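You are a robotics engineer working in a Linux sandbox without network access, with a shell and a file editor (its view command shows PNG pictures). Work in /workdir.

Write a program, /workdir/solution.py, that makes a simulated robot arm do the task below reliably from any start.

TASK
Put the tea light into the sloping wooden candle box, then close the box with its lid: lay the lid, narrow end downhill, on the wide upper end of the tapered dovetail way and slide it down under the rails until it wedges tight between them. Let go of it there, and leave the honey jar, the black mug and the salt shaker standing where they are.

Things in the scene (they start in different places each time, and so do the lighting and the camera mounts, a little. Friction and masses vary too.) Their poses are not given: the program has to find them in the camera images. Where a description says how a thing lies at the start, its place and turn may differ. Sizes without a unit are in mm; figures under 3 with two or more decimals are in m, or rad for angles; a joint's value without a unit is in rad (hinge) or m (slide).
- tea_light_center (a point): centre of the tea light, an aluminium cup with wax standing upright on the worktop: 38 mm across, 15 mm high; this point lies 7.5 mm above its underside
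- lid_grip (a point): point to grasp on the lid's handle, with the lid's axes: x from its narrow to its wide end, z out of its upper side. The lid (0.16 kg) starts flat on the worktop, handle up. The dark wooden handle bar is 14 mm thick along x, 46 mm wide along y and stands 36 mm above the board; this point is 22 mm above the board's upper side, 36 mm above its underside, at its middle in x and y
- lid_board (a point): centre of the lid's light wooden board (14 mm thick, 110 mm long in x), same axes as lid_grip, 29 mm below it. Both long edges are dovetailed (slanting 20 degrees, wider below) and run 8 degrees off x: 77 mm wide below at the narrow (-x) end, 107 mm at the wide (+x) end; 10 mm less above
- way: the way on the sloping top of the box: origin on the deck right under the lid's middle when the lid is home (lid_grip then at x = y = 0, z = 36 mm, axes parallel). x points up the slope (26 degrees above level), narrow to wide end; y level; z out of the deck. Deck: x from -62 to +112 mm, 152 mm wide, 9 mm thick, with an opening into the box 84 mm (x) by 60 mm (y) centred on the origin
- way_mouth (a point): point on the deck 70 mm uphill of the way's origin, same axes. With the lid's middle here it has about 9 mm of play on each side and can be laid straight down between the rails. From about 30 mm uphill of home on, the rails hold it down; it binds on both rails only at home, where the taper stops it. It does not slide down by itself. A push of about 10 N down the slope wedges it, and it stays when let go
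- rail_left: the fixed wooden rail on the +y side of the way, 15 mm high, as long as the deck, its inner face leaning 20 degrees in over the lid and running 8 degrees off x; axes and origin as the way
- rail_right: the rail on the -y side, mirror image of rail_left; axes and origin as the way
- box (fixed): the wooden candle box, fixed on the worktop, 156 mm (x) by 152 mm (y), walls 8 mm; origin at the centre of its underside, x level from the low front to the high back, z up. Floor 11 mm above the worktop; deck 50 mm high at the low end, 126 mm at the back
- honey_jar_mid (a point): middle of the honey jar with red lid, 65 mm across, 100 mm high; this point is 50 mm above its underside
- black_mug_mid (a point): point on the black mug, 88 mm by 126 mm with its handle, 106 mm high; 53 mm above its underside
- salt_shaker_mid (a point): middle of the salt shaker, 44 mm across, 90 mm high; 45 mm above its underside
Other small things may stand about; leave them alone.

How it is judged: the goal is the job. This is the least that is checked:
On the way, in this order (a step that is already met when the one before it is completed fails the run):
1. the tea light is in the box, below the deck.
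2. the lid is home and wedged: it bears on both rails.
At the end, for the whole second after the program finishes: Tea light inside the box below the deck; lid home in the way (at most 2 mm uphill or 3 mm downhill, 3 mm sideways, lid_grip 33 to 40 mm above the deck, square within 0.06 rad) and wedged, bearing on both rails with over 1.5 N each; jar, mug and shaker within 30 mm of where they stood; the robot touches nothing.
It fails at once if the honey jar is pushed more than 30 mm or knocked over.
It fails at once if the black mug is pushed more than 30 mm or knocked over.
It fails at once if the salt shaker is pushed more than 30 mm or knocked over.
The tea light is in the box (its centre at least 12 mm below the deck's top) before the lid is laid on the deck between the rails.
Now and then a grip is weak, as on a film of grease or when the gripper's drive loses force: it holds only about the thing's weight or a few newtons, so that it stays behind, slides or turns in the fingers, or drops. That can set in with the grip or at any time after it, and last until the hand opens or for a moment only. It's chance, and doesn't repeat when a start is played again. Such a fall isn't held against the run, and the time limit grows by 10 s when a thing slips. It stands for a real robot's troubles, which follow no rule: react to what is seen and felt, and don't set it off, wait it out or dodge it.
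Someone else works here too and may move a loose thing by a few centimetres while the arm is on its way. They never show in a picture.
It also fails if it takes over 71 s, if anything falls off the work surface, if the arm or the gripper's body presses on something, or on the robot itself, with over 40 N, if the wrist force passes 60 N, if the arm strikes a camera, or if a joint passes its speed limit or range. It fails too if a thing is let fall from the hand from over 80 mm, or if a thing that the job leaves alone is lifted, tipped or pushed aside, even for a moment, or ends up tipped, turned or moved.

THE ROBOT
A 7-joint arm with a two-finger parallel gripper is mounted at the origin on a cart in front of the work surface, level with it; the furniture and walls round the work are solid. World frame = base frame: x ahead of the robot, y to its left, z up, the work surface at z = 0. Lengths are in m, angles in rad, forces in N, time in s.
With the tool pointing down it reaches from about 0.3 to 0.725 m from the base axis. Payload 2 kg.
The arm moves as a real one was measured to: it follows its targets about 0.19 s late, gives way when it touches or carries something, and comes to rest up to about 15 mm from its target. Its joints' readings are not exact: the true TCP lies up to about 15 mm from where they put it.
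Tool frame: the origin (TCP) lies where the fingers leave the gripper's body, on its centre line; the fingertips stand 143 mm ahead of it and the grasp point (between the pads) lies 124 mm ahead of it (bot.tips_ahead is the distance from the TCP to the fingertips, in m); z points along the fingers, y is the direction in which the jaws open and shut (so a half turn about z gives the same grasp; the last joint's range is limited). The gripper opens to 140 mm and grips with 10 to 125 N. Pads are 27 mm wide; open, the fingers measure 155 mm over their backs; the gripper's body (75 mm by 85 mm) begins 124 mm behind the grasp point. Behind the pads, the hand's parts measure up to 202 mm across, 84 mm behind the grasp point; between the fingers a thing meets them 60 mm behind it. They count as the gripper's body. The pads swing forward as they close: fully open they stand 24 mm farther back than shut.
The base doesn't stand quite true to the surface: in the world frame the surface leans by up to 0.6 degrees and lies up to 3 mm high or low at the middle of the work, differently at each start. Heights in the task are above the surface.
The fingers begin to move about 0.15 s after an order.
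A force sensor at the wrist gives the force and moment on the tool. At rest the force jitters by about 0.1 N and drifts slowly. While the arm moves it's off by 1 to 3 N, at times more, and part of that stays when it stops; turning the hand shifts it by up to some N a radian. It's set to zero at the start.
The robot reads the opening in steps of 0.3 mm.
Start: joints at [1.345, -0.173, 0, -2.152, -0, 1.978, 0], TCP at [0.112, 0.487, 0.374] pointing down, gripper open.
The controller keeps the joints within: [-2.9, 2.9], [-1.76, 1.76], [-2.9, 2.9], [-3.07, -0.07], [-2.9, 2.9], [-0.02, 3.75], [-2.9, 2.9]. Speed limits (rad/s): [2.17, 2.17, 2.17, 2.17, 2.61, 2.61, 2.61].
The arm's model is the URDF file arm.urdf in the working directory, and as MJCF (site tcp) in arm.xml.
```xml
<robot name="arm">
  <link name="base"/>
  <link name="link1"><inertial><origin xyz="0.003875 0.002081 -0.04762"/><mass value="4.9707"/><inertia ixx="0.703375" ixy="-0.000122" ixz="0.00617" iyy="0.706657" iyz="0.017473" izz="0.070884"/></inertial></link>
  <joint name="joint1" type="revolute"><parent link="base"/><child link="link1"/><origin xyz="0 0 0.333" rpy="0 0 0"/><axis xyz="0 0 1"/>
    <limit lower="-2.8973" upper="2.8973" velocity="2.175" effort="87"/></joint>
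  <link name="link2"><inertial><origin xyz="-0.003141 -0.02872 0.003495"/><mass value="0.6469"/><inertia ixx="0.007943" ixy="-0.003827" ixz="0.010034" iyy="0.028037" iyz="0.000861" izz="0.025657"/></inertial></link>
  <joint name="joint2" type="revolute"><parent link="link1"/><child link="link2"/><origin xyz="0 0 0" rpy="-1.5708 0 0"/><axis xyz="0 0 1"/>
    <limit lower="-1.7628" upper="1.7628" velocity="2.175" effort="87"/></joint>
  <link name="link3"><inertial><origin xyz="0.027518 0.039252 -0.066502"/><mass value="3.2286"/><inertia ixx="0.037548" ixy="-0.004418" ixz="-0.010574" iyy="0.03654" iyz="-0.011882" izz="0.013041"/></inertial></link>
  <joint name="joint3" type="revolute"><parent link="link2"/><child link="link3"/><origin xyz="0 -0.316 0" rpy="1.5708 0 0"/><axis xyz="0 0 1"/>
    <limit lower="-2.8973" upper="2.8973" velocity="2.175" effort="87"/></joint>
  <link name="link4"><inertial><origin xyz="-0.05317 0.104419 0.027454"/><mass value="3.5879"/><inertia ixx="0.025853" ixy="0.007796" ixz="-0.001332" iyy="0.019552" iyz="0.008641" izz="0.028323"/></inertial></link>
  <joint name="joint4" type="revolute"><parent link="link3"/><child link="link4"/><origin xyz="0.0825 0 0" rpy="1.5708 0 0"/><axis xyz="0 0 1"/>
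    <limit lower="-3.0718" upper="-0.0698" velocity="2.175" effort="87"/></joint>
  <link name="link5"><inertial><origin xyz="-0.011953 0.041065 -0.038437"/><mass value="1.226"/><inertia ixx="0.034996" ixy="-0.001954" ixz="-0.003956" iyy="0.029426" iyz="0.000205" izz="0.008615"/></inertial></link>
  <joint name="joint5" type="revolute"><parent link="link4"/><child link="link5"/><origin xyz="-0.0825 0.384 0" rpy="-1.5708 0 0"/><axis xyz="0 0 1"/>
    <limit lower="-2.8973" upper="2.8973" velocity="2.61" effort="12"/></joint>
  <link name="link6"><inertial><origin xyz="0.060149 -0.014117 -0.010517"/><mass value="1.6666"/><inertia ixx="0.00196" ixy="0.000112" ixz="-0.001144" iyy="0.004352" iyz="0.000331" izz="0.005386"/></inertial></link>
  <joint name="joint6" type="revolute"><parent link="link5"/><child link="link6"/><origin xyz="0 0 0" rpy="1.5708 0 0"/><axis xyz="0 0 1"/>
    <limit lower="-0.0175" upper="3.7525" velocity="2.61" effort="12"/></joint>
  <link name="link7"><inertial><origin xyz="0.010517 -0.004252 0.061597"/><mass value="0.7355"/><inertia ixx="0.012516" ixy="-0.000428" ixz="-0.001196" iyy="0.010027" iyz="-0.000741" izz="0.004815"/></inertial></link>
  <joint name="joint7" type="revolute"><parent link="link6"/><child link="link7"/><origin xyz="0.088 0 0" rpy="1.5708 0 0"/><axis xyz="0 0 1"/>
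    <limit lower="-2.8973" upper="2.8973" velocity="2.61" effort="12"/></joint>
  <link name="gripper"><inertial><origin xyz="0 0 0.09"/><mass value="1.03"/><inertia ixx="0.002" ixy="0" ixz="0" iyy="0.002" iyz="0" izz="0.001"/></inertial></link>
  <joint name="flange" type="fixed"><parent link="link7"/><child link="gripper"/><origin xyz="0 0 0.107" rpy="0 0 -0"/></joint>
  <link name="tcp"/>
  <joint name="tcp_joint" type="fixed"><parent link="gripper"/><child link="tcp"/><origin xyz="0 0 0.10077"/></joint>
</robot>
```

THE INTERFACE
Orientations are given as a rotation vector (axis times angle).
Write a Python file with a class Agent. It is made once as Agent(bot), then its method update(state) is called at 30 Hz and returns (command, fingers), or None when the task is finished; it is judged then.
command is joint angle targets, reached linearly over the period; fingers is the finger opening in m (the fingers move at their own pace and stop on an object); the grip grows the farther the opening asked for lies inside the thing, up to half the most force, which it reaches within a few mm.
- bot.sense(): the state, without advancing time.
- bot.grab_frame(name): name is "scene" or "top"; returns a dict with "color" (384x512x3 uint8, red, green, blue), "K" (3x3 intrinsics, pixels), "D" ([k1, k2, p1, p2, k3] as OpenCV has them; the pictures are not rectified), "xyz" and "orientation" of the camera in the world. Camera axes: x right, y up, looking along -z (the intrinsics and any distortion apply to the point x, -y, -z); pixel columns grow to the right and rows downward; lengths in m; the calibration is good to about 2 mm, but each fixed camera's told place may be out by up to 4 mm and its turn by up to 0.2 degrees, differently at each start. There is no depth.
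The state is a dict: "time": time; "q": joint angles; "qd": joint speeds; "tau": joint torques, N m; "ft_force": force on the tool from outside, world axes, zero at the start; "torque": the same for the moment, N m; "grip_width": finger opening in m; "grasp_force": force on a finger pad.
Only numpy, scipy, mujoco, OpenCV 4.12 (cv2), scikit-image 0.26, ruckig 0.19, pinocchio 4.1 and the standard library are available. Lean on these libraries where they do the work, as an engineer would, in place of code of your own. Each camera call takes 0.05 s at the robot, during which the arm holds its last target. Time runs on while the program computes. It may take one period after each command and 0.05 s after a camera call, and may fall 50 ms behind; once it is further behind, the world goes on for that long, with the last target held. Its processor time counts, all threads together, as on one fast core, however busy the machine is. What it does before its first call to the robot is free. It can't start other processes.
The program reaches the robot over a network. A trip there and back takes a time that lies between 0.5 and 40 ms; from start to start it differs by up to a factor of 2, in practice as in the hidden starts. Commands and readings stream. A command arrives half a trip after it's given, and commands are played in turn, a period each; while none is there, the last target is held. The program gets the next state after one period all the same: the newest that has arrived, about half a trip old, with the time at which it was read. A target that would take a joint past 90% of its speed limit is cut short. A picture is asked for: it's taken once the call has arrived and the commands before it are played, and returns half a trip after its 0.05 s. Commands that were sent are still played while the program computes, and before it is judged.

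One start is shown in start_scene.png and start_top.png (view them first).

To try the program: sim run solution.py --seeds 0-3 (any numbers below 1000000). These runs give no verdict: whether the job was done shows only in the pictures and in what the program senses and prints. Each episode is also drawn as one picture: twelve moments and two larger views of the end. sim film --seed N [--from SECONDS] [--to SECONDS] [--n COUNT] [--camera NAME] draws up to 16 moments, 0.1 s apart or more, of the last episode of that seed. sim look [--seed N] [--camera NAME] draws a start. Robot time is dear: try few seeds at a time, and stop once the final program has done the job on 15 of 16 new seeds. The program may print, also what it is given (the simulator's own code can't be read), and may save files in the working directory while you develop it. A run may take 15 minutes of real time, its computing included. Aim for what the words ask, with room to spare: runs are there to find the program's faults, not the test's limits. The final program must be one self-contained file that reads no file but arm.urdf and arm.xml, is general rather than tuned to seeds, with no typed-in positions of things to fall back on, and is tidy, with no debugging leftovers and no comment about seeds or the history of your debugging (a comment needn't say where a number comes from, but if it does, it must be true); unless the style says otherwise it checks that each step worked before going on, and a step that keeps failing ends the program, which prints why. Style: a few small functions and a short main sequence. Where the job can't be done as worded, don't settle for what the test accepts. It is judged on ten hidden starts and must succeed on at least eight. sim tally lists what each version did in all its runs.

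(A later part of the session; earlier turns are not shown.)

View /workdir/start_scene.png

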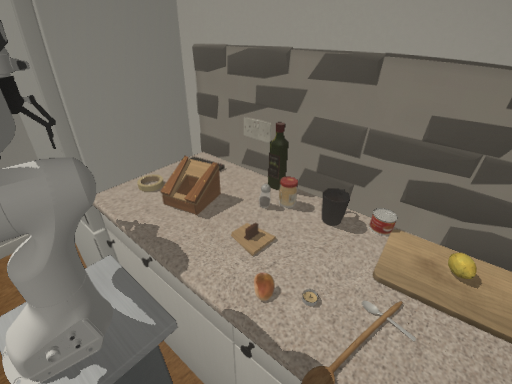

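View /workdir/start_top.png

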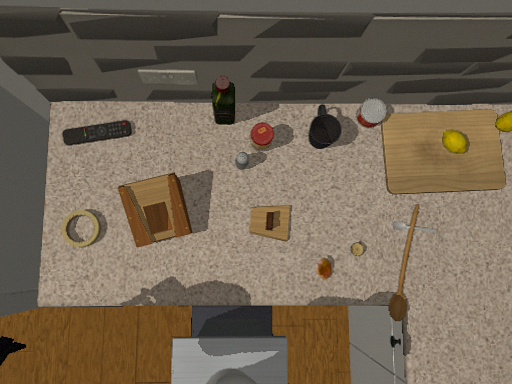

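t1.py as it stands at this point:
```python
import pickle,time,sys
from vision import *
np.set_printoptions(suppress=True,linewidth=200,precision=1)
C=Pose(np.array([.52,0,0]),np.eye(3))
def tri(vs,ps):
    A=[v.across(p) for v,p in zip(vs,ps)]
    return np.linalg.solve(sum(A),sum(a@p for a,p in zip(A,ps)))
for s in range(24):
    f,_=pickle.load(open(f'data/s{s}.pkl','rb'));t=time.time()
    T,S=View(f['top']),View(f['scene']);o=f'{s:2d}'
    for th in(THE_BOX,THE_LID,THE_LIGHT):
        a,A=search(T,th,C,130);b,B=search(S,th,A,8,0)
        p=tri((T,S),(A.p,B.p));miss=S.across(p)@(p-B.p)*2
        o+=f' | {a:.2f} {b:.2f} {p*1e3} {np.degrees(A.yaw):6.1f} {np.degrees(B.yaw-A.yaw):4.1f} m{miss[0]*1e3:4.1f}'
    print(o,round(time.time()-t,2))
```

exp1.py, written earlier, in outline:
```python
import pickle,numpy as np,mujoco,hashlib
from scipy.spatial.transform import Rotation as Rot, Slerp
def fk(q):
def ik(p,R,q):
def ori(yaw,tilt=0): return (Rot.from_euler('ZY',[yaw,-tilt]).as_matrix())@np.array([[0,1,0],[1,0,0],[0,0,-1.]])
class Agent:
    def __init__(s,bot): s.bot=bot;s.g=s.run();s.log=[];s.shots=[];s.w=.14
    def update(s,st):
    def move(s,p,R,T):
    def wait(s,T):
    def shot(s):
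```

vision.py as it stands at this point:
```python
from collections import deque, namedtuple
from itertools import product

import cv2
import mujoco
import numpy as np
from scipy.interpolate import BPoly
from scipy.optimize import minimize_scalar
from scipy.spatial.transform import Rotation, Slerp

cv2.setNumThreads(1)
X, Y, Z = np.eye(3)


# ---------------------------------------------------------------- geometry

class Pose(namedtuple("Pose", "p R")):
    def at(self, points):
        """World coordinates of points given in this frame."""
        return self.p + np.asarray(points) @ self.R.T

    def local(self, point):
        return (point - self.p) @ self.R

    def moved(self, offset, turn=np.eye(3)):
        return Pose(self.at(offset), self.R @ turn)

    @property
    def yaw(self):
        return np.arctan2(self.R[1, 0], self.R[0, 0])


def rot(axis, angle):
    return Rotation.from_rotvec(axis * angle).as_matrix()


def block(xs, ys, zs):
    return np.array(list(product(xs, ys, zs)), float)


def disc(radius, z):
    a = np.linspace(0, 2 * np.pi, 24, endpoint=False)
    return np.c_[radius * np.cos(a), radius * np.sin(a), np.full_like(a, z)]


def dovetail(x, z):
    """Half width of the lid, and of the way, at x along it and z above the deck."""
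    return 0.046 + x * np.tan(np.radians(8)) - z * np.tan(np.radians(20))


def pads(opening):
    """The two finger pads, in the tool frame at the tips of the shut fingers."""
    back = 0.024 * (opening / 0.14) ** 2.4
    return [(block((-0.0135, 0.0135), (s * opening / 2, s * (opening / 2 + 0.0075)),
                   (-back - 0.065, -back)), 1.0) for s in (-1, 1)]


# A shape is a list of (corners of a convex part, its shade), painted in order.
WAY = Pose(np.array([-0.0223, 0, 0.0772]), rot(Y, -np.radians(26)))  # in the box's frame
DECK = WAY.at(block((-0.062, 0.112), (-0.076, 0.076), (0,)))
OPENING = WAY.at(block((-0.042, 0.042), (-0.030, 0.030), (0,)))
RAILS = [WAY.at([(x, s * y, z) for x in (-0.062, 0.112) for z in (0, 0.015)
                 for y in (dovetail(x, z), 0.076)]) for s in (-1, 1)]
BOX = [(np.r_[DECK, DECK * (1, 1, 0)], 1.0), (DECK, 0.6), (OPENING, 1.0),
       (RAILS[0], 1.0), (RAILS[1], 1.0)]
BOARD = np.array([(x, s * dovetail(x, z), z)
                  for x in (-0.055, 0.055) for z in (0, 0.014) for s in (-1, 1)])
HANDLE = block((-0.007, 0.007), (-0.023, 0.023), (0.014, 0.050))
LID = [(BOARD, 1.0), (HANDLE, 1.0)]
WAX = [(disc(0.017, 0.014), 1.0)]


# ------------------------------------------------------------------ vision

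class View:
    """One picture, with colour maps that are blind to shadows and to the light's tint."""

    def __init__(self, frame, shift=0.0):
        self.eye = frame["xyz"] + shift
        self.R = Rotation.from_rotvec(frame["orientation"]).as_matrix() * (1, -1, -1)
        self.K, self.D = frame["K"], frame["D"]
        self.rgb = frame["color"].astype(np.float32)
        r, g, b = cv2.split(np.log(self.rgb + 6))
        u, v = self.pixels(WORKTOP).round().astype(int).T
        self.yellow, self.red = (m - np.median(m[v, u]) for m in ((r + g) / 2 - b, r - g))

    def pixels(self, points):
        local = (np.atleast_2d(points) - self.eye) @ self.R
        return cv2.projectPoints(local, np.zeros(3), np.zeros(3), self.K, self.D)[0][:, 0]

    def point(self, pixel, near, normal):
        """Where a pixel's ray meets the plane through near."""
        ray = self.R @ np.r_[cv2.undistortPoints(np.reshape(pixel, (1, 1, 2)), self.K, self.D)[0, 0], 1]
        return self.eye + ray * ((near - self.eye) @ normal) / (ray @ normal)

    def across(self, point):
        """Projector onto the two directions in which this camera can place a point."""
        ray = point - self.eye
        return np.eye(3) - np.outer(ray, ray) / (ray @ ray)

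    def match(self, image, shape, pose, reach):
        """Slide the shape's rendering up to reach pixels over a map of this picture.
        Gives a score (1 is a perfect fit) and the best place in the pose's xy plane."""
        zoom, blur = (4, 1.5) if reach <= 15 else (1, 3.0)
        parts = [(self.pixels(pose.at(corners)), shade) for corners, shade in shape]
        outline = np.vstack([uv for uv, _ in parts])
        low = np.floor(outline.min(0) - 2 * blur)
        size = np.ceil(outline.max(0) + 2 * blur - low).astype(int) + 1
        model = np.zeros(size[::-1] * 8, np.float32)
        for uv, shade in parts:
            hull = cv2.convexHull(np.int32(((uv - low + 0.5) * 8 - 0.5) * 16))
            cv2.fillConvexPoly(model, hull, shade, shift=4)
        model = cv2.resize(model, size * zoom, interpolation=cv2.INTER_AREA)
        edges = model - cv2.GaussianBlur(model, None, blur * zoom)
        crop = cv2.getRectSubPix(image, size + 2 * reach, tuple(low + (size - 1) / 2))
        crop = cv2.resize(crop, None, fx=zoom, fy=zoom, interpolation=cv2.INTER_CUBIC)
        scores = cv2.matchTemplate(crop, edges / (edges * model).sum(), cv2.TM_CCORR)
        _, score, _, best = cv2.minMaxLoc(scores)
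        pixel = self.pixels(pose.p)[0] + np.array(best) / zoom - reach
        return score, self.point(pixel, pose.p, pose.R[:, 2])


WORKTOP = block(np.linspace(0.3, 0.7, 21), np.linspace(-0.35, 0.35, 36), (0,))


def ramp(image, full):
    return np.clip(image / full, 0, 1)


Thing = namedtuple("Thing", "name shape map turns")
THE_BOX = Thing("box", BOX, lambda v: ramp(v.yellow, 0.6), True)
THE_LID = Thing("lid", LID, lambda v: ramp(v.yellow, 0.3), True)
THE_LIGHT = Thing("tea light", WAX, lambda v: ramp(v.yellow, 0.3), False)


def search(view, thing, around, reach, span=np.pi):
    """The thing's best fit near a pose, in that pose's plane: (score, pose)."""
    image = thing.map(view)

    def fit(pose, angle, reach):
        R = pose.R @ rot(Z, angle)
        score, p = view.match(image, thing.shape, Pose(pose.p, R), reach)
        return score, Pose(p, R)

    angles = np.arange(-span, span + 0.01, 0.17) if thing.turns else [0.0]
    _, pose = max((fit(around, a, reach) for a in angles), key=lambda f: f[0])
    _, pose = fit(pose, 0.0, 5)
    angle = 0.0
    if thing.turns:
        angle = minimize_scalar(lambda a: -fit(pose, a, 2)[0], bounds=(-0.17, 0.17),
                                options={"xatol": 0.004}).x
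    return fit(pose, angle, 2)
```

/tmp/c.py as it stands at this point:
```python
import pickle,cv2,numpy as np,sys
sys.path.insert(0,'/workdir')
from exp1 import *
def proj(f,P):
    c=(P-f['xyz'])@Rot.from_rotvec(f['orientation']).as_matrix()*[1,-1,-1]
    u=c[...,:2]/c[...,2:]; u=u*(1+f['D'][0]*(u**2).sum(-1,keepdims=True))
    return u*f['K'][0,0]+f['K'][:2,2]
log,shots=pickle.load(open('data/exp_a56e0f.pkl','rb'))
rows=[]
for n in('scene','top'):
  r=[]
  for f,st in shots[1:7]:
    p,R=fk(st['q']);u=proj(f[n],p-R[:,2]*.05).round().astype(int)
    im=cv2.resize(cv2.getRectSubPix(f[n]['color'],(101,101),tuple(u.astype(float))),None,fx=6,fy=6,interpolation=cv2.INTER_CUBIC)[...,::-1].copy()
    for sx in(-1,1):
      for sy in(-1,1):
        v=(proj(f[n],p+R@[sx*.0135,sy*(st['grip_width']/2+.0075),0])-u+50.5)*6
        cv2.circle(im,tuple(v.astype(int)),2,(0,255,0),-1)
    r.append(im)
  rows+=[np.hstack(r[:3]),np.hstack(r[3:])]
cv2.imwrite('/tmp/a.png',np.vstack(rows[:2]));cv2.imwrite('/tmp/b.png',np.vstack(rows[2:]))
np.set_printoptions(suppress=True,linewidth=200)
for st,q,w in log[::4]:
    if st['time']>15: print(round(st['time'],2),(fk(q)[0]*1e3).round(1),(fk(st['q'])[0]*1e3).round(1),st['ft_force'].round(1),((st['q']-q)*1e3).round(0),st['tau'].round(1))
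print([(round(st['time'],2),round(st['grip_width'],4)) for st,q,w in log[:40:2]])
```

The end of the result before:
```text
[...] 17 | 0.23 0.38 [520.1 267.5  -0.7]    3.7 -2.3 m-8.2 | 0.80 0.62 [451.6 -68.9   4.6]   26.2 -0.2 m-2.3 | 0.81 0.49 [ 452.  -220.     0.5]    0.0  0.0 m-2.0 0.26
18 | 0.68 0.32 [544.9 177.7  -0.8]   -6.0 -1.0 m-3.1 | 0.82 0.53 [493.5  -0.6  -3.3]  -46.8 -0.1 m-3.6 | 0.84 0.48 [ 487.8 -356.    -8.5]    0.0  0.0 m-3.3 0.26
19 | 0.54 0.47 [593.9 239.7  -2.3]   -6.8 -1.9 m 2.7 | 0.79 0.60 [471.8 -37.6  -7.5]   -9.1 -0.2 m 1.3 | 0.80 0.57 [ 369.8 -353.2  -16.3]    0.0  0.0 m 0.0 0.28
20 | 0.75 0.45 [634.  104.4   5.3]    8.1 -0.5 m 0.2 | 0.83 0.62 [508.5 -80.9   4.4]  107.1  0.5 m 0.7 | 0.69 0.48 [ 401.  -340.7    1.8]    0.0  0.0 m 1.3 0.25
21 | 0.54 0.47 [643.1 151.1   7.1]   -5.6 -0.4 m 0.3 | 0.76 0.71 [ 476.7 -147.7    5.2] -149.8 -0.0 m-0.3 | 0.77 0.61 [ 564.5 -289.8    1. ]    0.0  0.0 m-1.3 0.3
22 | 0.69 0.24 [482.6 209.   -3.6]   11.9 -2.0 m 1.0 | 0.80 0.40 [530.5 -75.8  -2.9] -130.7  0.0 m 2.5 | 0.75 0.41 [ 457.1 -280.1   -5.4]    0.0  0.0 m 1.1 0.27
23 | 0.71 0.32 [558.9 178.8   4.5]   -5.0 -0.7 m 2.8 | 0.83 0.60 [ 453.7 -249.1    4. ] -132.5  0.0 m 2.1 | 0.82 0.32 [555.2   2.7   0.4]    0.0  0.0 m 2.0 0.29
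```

```bash
cd /workdir; cat > t2.py <<'E'
import pickle,time,sys
from vision import *
C=Pose(np.array([.52,0,0]),np.eye(3))
def over(v,shape,pose,n=40,z=7,img=None):
    c=v.pixels(pose.at(np.vstack([a for a,_ in shape]).mean(0)))[0].round()
    im=cv2.resize(cv2.getRectSubPix(v.rgb if img is None else np.dstack([img*255]*3),(2*n+1,)*2,tuple(c)),None,fx=z,fy=z,interpolation=cv2.INTER_CUBIC)[...,::-1].clip(0,255).astype(np.uint8).copy()
    for a,_ in shape: cv2.polylines(im,[cv2.convexHull(np.int32((v.pixels(pose.at(a))-c+n+.5)*z))],True,(255,255,0),1)
    return im
if __name__=='__main__':
  rows=[]
  for s in (2,9):
    f,_=pickle.load(open(f'data/s{s}.pkl','rb'))
    T,S=View(f['top']),View(f['scene']);r=[[],[]]
    for th,n,z in((THE_BOX,40,6),(THE_LID,24,10),(THE_LIGHT,13,18)):
        a,A=search(T,th,C,130);b,B=search(S,th,A,8,0)
        r[0].append(over(T,th.shape,A,n,z)[:486,:486]);r[1].append(over(S,th.shape,Pose(B.p,A.R),n,z)[:486,:486])
        if th is THE_BOX:
          r[0].append(over(T,th.shape,A,n,z,th.map(T))[:486,:486]);r[1].append(over(S,th.shape,Pose(B.p,A.R),n,z,th.map(S))[:486,:486])
    rows+=[np.hstack(x) for x in r]
  cv2.imwrite('/tmp/a.png',np.vstack(rows))
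E
python3 t2.py
```

View /tmp/a.png

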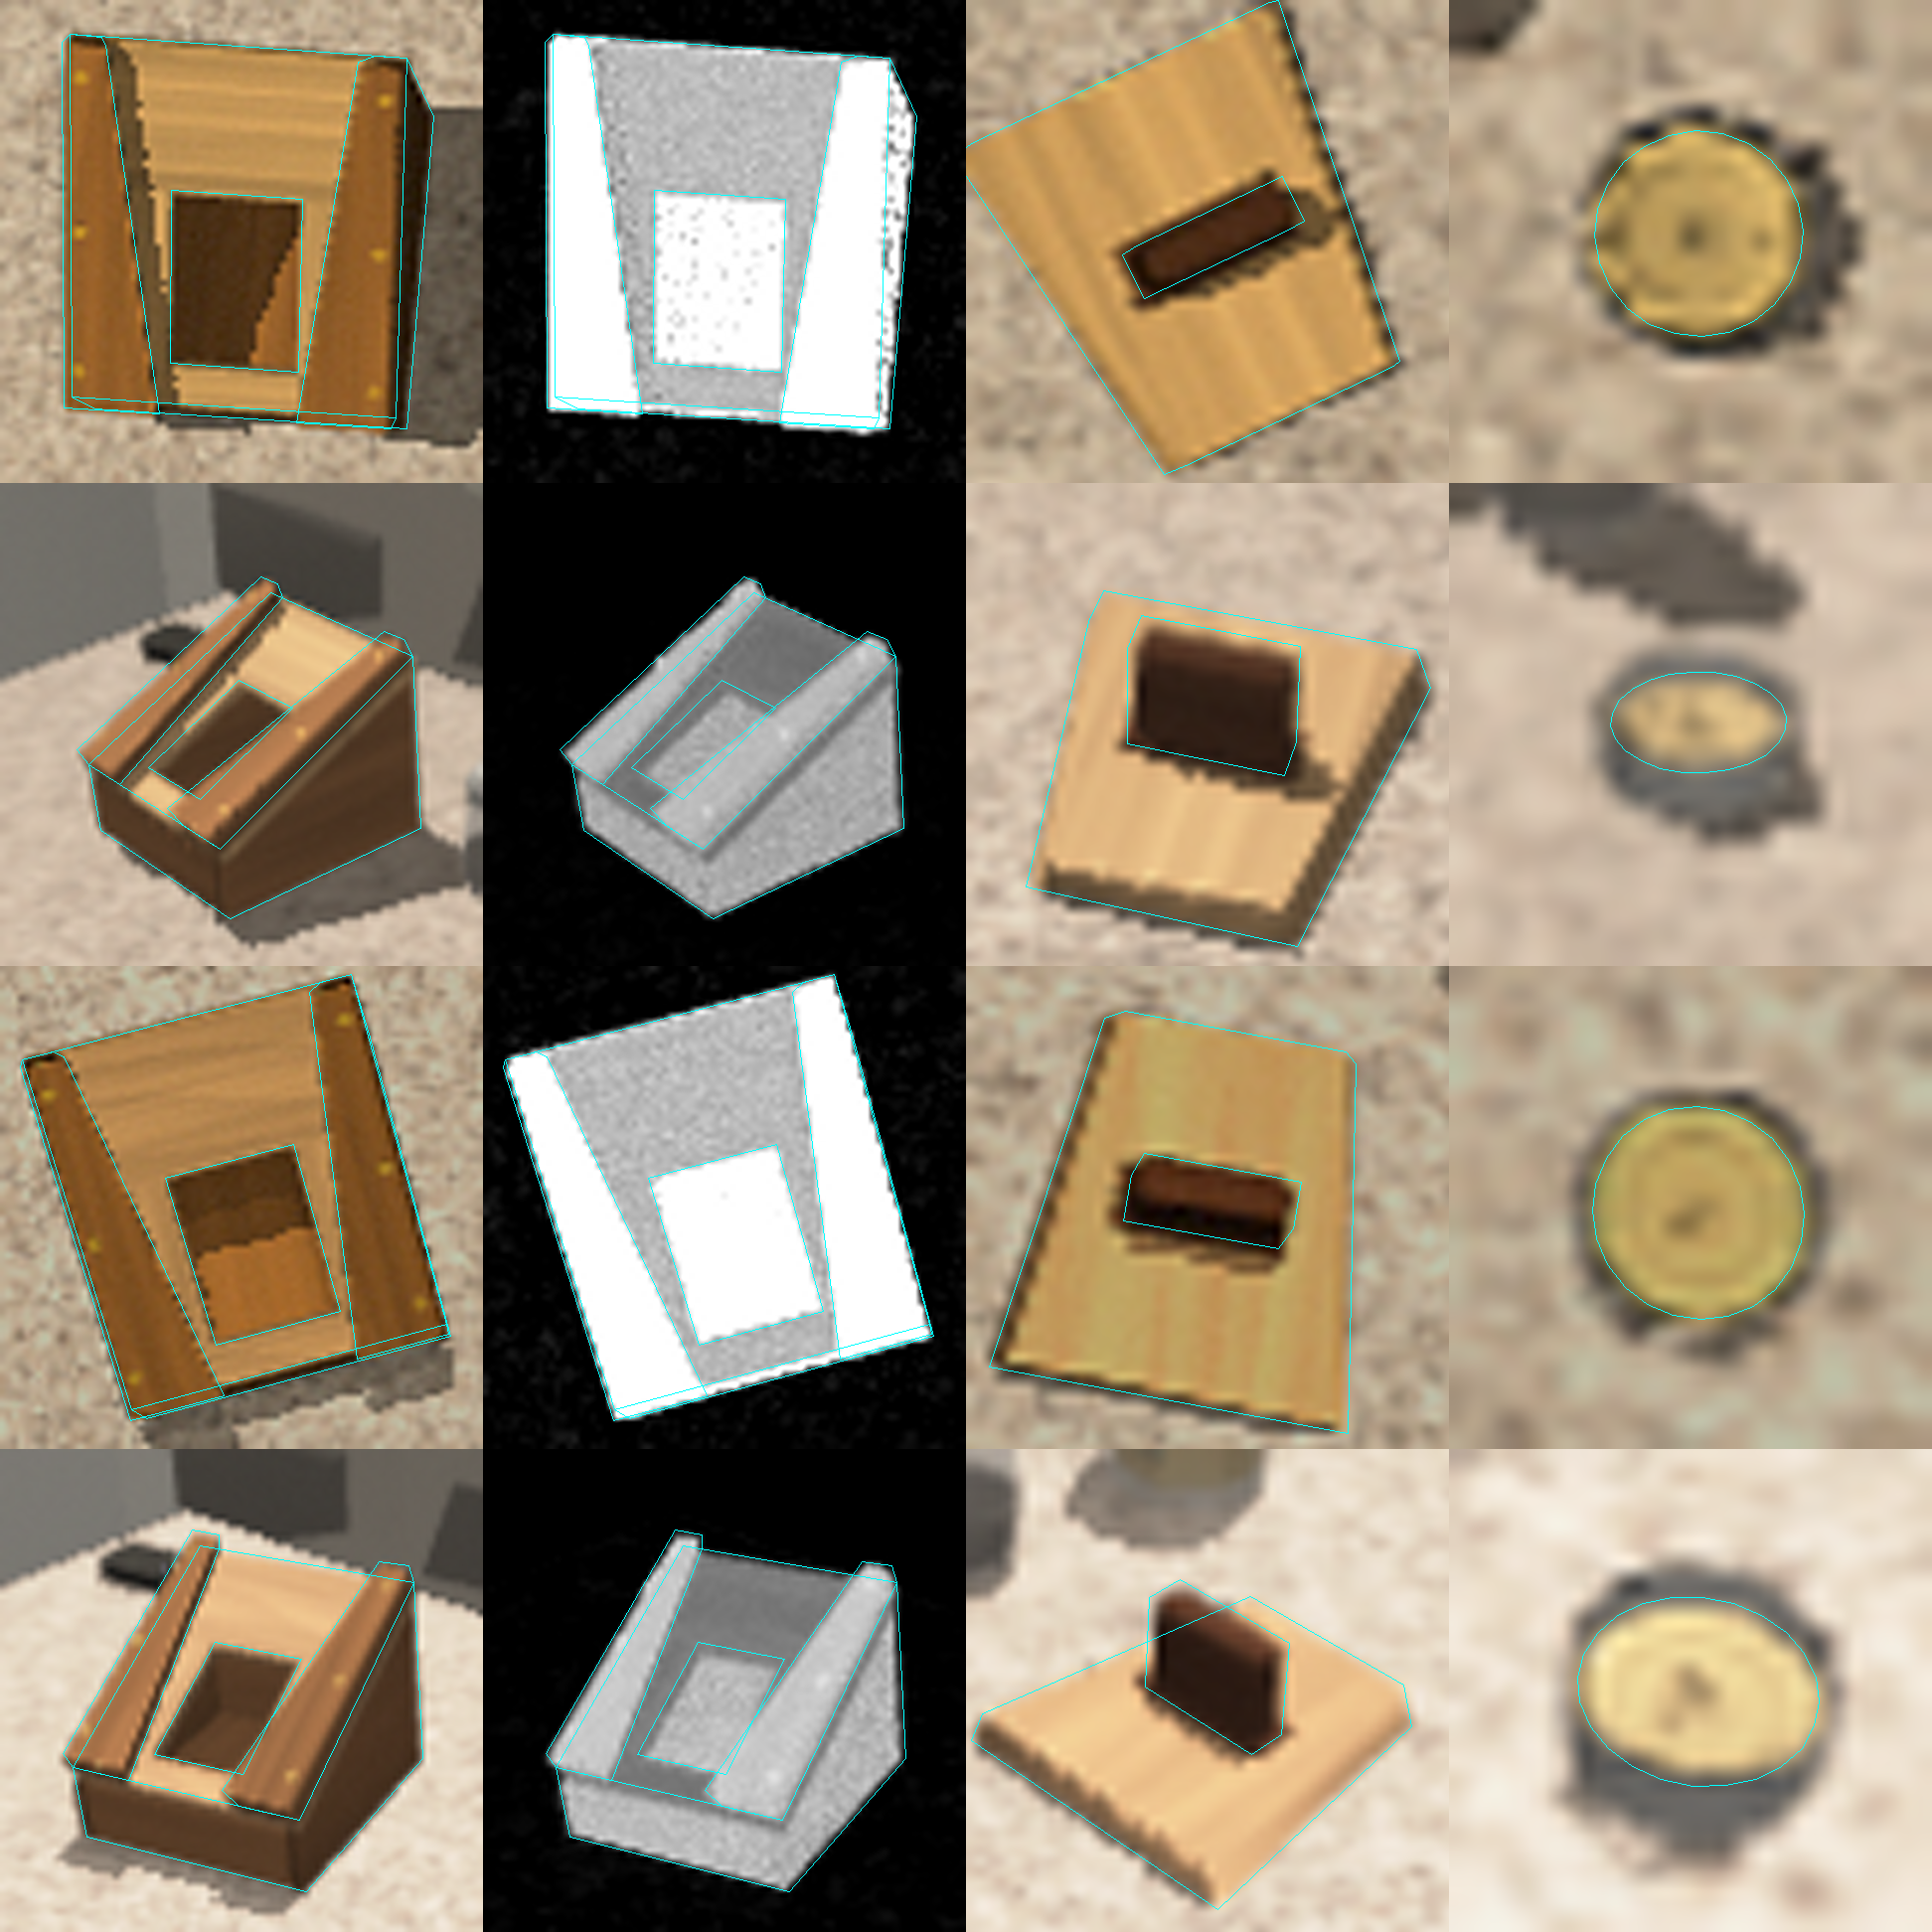

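```bash
cd /workdir; python3 - <<'E'
s=open('vision.py').read()
s=s.replace('''DECK = WAY.at(block((-0.062, 0.112), (-0.076, 0.076), (0,)))
OPENING = WAY.at(block((-0.042, 0.042), (-0.030, 0.030), (0,)))''','''DECK = WAY.at(block((-0.062, 0.112), (-0.076, 0.076), (0, -0.009)))
OPENING = WAY.at(block((-0.042, 0.039), (-0.030, 0.030), (-0.004,)))''')
s=s.replace("BOX = [(np.r_[DECK, DECK * (1, 1, 0)], 1.0)","BOX = [(np.r_[DECK, block((-0.078, 0.078), (-0.076, 0.076), (0,))], 1.0)")
s=s.replace("disc(0.017, 0.014)","disc(0.0165, 0.011)")
s=s.replace("if reach <= 15 else","if np.max(reach) <= 15 else")
s=s.replace("_, pose = fit(pose, 0.0, 5)","_, pose = fit(pose, 0.0, min(12, np.max(reach)))")
open('vision.py','w').write(s)
E
sed -i 's/search(T,th,C,130)/search(T,th,C,np.array([155,85]))/' t1.py; python3 t1.py
cat > t3.py <<'E'
import pickle
from vision import *
from exp1 import fk,M,D
from t2 import over
np.set_printoptions(suppress=True,linewidth=200,precision=1)
log,shots=pickle.load(open('data/exp_a56e0f.pkl','rb'))
bg={n:View(shots[0][0][n]) for n in('top','scene')}
ims=[]
for f,st in shots[1:]:
    P=Pose(*fk(st['q']));sh=pads(st['grip_width'])
    for n in('scene','top'):
        if n=='top' and P.R[2,2]<-.95: continue
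        v=View(f[n]);b=bg[n].rgb.max(2);a=v.rgb.max(2);k=np.percentile(a[::2,::2],.2)
        m=np.clip((b-a)/(b-k+5),0,1)**2
        s,p=v.match(m,sh,P,8)
        print(n,round(s,2),k,np.median(a/b),P.p*1e3,v.across(p)@(p-P.p)*1e3)
        ims+=[over(v,sh,Pose(p,P.R),20,9),over(v,sh,Pose(p,P.R),20,9,m)]
cv2.imwrite('/tmp/a.png',np.vstack([np.hstack(ims[i:i+4]) for i in range(0,20,4)]))
E
python3 t3.py
```

View /tmp/a.png

```text
 0 | 0.73 0.28 [614.8 124.2   5.5]   -8.3 -0.5 m 0.9 | 0.78 0.50 [ 485.2 -319.6   -1.6]    4.4 -0.1 m 0.9 | 0.72 0.50 [ 480.4 -162.7    1.1]    0.0  0.0 m 0.4 0.28
 1 | 0.73 0.39 [577.3 132.7   0.1]   21.3  0.2 m-5.2 | 0.81 0.59 [ 568.7 -316.8   -1.2]  -85.7  0.0 m-3.7 | 0.73 0.50 [576.3 -98.6  -0.9]    0.0  0.0 m-4.4 0.29
 2 | 0.66 0.43 [574.2 194.2   2.4]   -5.4 -1.4 m 4.6 | 0.83 0.65 [ 441.8 -202.1   -4. ]   23.7  0.1 m 3.9 | 0.75 0.52 [573.5 -49.5  -2.6]    0.0  0.0 m 4.0 0.28
 3 | 0.71 0.35 [586.6 112.6   0.2]   10.0  0.3 m 1.5 | 0.81 0.57 [ 539.4 -235.8    0.1] -114.1 -0.4 m 2.3 | 0.72 0.56 [ 495.2 -136.6   -0.8]    0.0  0.0 m 1.7 0.28
 4 | 0.67 0.30 [606.3 122.8   5.4]   -6.2 -0.7 m 0.3 | 0.79 0.53 [ 610.8 -208.4    6.4]  -48.9 -0.0 m-1.4 | 0.67 0.50 [ 418.6 -101.7    5.7]    0.0  0.0 m-1.7 0.28
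 5 | 0.63 0.43 [542.1 174.8   5. ]    0.0 -0.3 m-0.5 | 0.80 0.59 [ 438.2 -179.6   -0.4]  -98.8  0.7 m-1.4 | 0.69 0.58 [ 491.5 -389.2   -0. ]    0.0  0.0 m-1.5 0.27
 6 | 0.58 0.39 [577.  181.    9.7]    3.4 -0.7 m 0.6 | 0.79 0.58 [471.    1.1   7.3]  -48.7 -0.3 m 1.2 | 0.75 0.54 [ 445.3 -350.8    7.3]    0.0  0.0 m 0.9 0.26
 7 | 0.68 0.28 [563.6 111.4   1.6]   -1.4 -1.3 m 1.3 | 0.81 0.58 [ 424.6 -353.    -5.4]  146.0 -0.3 m 1.9 | 0.68 0.57 [ 464.4 -136.8   -2.5]    0.0  0.0 m 1.9 0.29
 8 | 0.68 0.26 [481.9 207.1   4.7]   16.4 -1.0 m-2.0 | 0.78 0.49 [ 414.9 -139.5    4.6]  -28.6  0.5 m-1.5 | 0.68 0.51 [ 380.1 -393.8    5.5]    0.0  0.0 m-1.1 0.3
 9 | 0.73 0.44 [549.6 142.5   1.2]   16.1  0.3 m 4.3 | 0.78 0.63 [ 578.2 -162.5   -1.5]  170.3  0.3 m 3.1 | 0.72 0.60 [ 414.4 -281.2   -3.1]    0.0  0.0 m 2.3 0.29
10 | 0.61 0.30 [557.7 132.7   8.7]   -4.1 -0.8 m-0.6 | 0.80 0.54 [ 546.3 -200.2    5. ]  -28.3 -0.6 m-0.8 | 0.76 0.50 [ 424.4 -204.2    4.4]    0.0  0.0 m-1.3 0.26
11 | 0.67 0.37 [595.7 117.4  -2.6]   -7.5 -2.4 m 0.2 | 0.83 0.65 [ 551.7 -102.1   -1.2] -148.1  0.5 m-0.5 | 0.74 0.53 [ 492.3 -350.7   -1.8]    0.0  0.0 m-0.3 0.26
12 | 0.67 0.24 [549.7 194.1  -0.4]   -3.0 -2.2 m-1.5 | 0.83 0.59 [ 567.2 -189.6   -0.3]   71.4  0.7 m-2.0 | 0.71 0.59 [507.3 -47.7  -2.8]    0.0  0.0 m-2.2 0.26
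13 | 0.56 0.43 [568.7 123.3   2.9]   -0.3 -1.1 m 2.0 | 0.85 0.69 [ 513.2 -387.9   -1.9]   49.7  0.1 m 1.0 | 0.73 0.58 [459.3 -18.3   0.5]    0.0  0.0 m 2.4 0.28
14 | 0.69 0.23 [528.  257.2   0.9]   18.9 -0.2 m-1.7 | 0.82 0.49 [547.6  11.8   2. ]  -32.0  0.3 m-1.5 | 0.75 0.42 [ 574.  -235.3    0.8]    0.0  0.0 m-1.4 0.32
15 | 0.50 0.41 [538.6 187.2   0.5]   -7.4 -1.0 m-3.9 | 0.75 0.58 [ 453.3 -128.3   -5.6]  -40.4 -0.6 m-2.7 | 0.69 0.55 [ 414.9 -228.5   -7.9]    0.0  0.0 m-3.0 0.29
16 | 0.73 0.42 [616.9 148.4   8.1]    2.6 -0.3 m-0.7 | 0.83 0.64 [ 475.3 -314.2    9.4]  -45.4  0.3 m 1.4 | 0.73 0.57 [ 561.3 -215.3    8.6]    0.0  0.0 m 0.8 0.29
17 | 0.47 0.37 [515.6 252.7   7.6]    2.8 -0.4 m-1.6 | 0.80 0.62 [451.6 -68.9   4.6]   26.2 -0.2 m-2.3 | 0.74 0.54 [ 451.9 -220.3    4.1]    0.0  0.0 m-2.3 0.29
18 | 0.66 0.31 [544.6 177.5  -1. ]   -5.8 -1.3 m-3.8 | 0.82 0.53 [493.5  -0.6  -3.3]  -46.8 -0.1 m-3.6 | 0.77 0.53 [ 488.1 -356.    -5.7]    0.0  0.0 m-3.2 0.26
19 | 0.53 0.46 [593.7 239.4  -2.4]   -6.9 -0.9 m 1.9 | 0.79 0.60 [471.8 -37.6  -7.5]   -9.1 -0.2 m 1.3 | 0.72 0.61 [ 369.6 -353.1  -13. ]    0.0  0.0 m 0.2 0.26
20 | 0.74 0.45 [634.  104.4   5.3]    8.1 -0.1 m 0.2 | 0.83 0.62 [508.5 -80.9   4.4]  107.1  0.5 m 0.7 | 0.65 0.53 [ 401.8 -340.3    4.2]    0.0  0.0 m 1.1 0.27
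21 | 0.54 0.47 [642.3 151.    7.1]   -5.7  0.1 m 0.3 | 0.76 0.71 [ 476.7 -147.7    5.2] -149.8 -0.0 m-0.3 | 0.70 0.65 [ 564.1 -290.     4.1]    0.0  0.0 m-1.5 0.28
22 | 0.68 0.23 [481.8 208.9  -3.6]   11.8 -2.1 m 1.0 | 0.80 0.40 [530.5 -75.8  -2.9] -130.7  0.0 m 2.5 | 0.67 0.45 [ 457.6 -279.4   -2.6]    0.0  0.0 m 1.4 0.28
23 | 0.70 0.30 [558.2 178.7   4.5]   -5.0 -0.9 m 2.8 | 0.83 0.60 [ 453.7 -249.1    4. ] -132.5  0.0 m 2.1 | 0.76 0.36 [554.8   2.6   3.9]    0.0  0.0 m 1.7 0.27
scene 0.45 10.0 1.0148149 [417.   -2.3  49. ] [-6.1  2.6 -2.2]
scene 0.44 10.0 1.0158731 [446.1   3.1  63.6] [-5.  -0.1 -4.6]
top 0.37 10.0 nan [446.1   3.1  63.6] [-9.7 -1.3 -0.7]
scene 0.47 10.0 1.0085471 [419.  169.1  97.9] [-2.4 -1.8 -4.9]
top 0.49 9.0 nan [419.  169.1  97.9] [-6.7 -3.9 -0.9]
scene 0.39 10.0 1.0158731 [ 548.9 -153.6  117. ] [-5.2  6.1 -1.4]
scene 0.48 9.302002 1.0204082 [ 450.2 -304.1   95.5] [-3.3  7.   0.1]
scene 0.44 10.0 1.015625 [420.7  -2.   25.9] [-6.2  2.7 -2.2]
scene 0.45 10.0 1.0155039 [419.   -1.1   0.8] [-6.3  2.7 -2.2]
scene 0.45 10.0 1.0147059 [423.8  -1.8  45.2] [-6.1  2.7 -2.3]
/workdir/t3.py:14: RuntimeWarning: divide by zero encountered in divide
  m=np.clip((b-a)/(b-k+5),0,1)**2
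/workdir/t3.py:14: RuntimeWarning: invalid value encountered in divide
  m=np.clip((b-a)/(b-k+5),0,1)**2
/workdir/t3.py:16: RuntimeWarning: divide by zero encountered in divide
  print(n,round(s,2),k,np.median(a/b),P.p*1e3,v.across(p)@(p-P.p)*1e3)
/workdir/t3.py:16: RuntimeWarning: invalid value encountered in divide
  print(n,round(s,2),k,np.median(a/b),P.p*1e3,v.across(p)@(p-P.p)*1e3)
```

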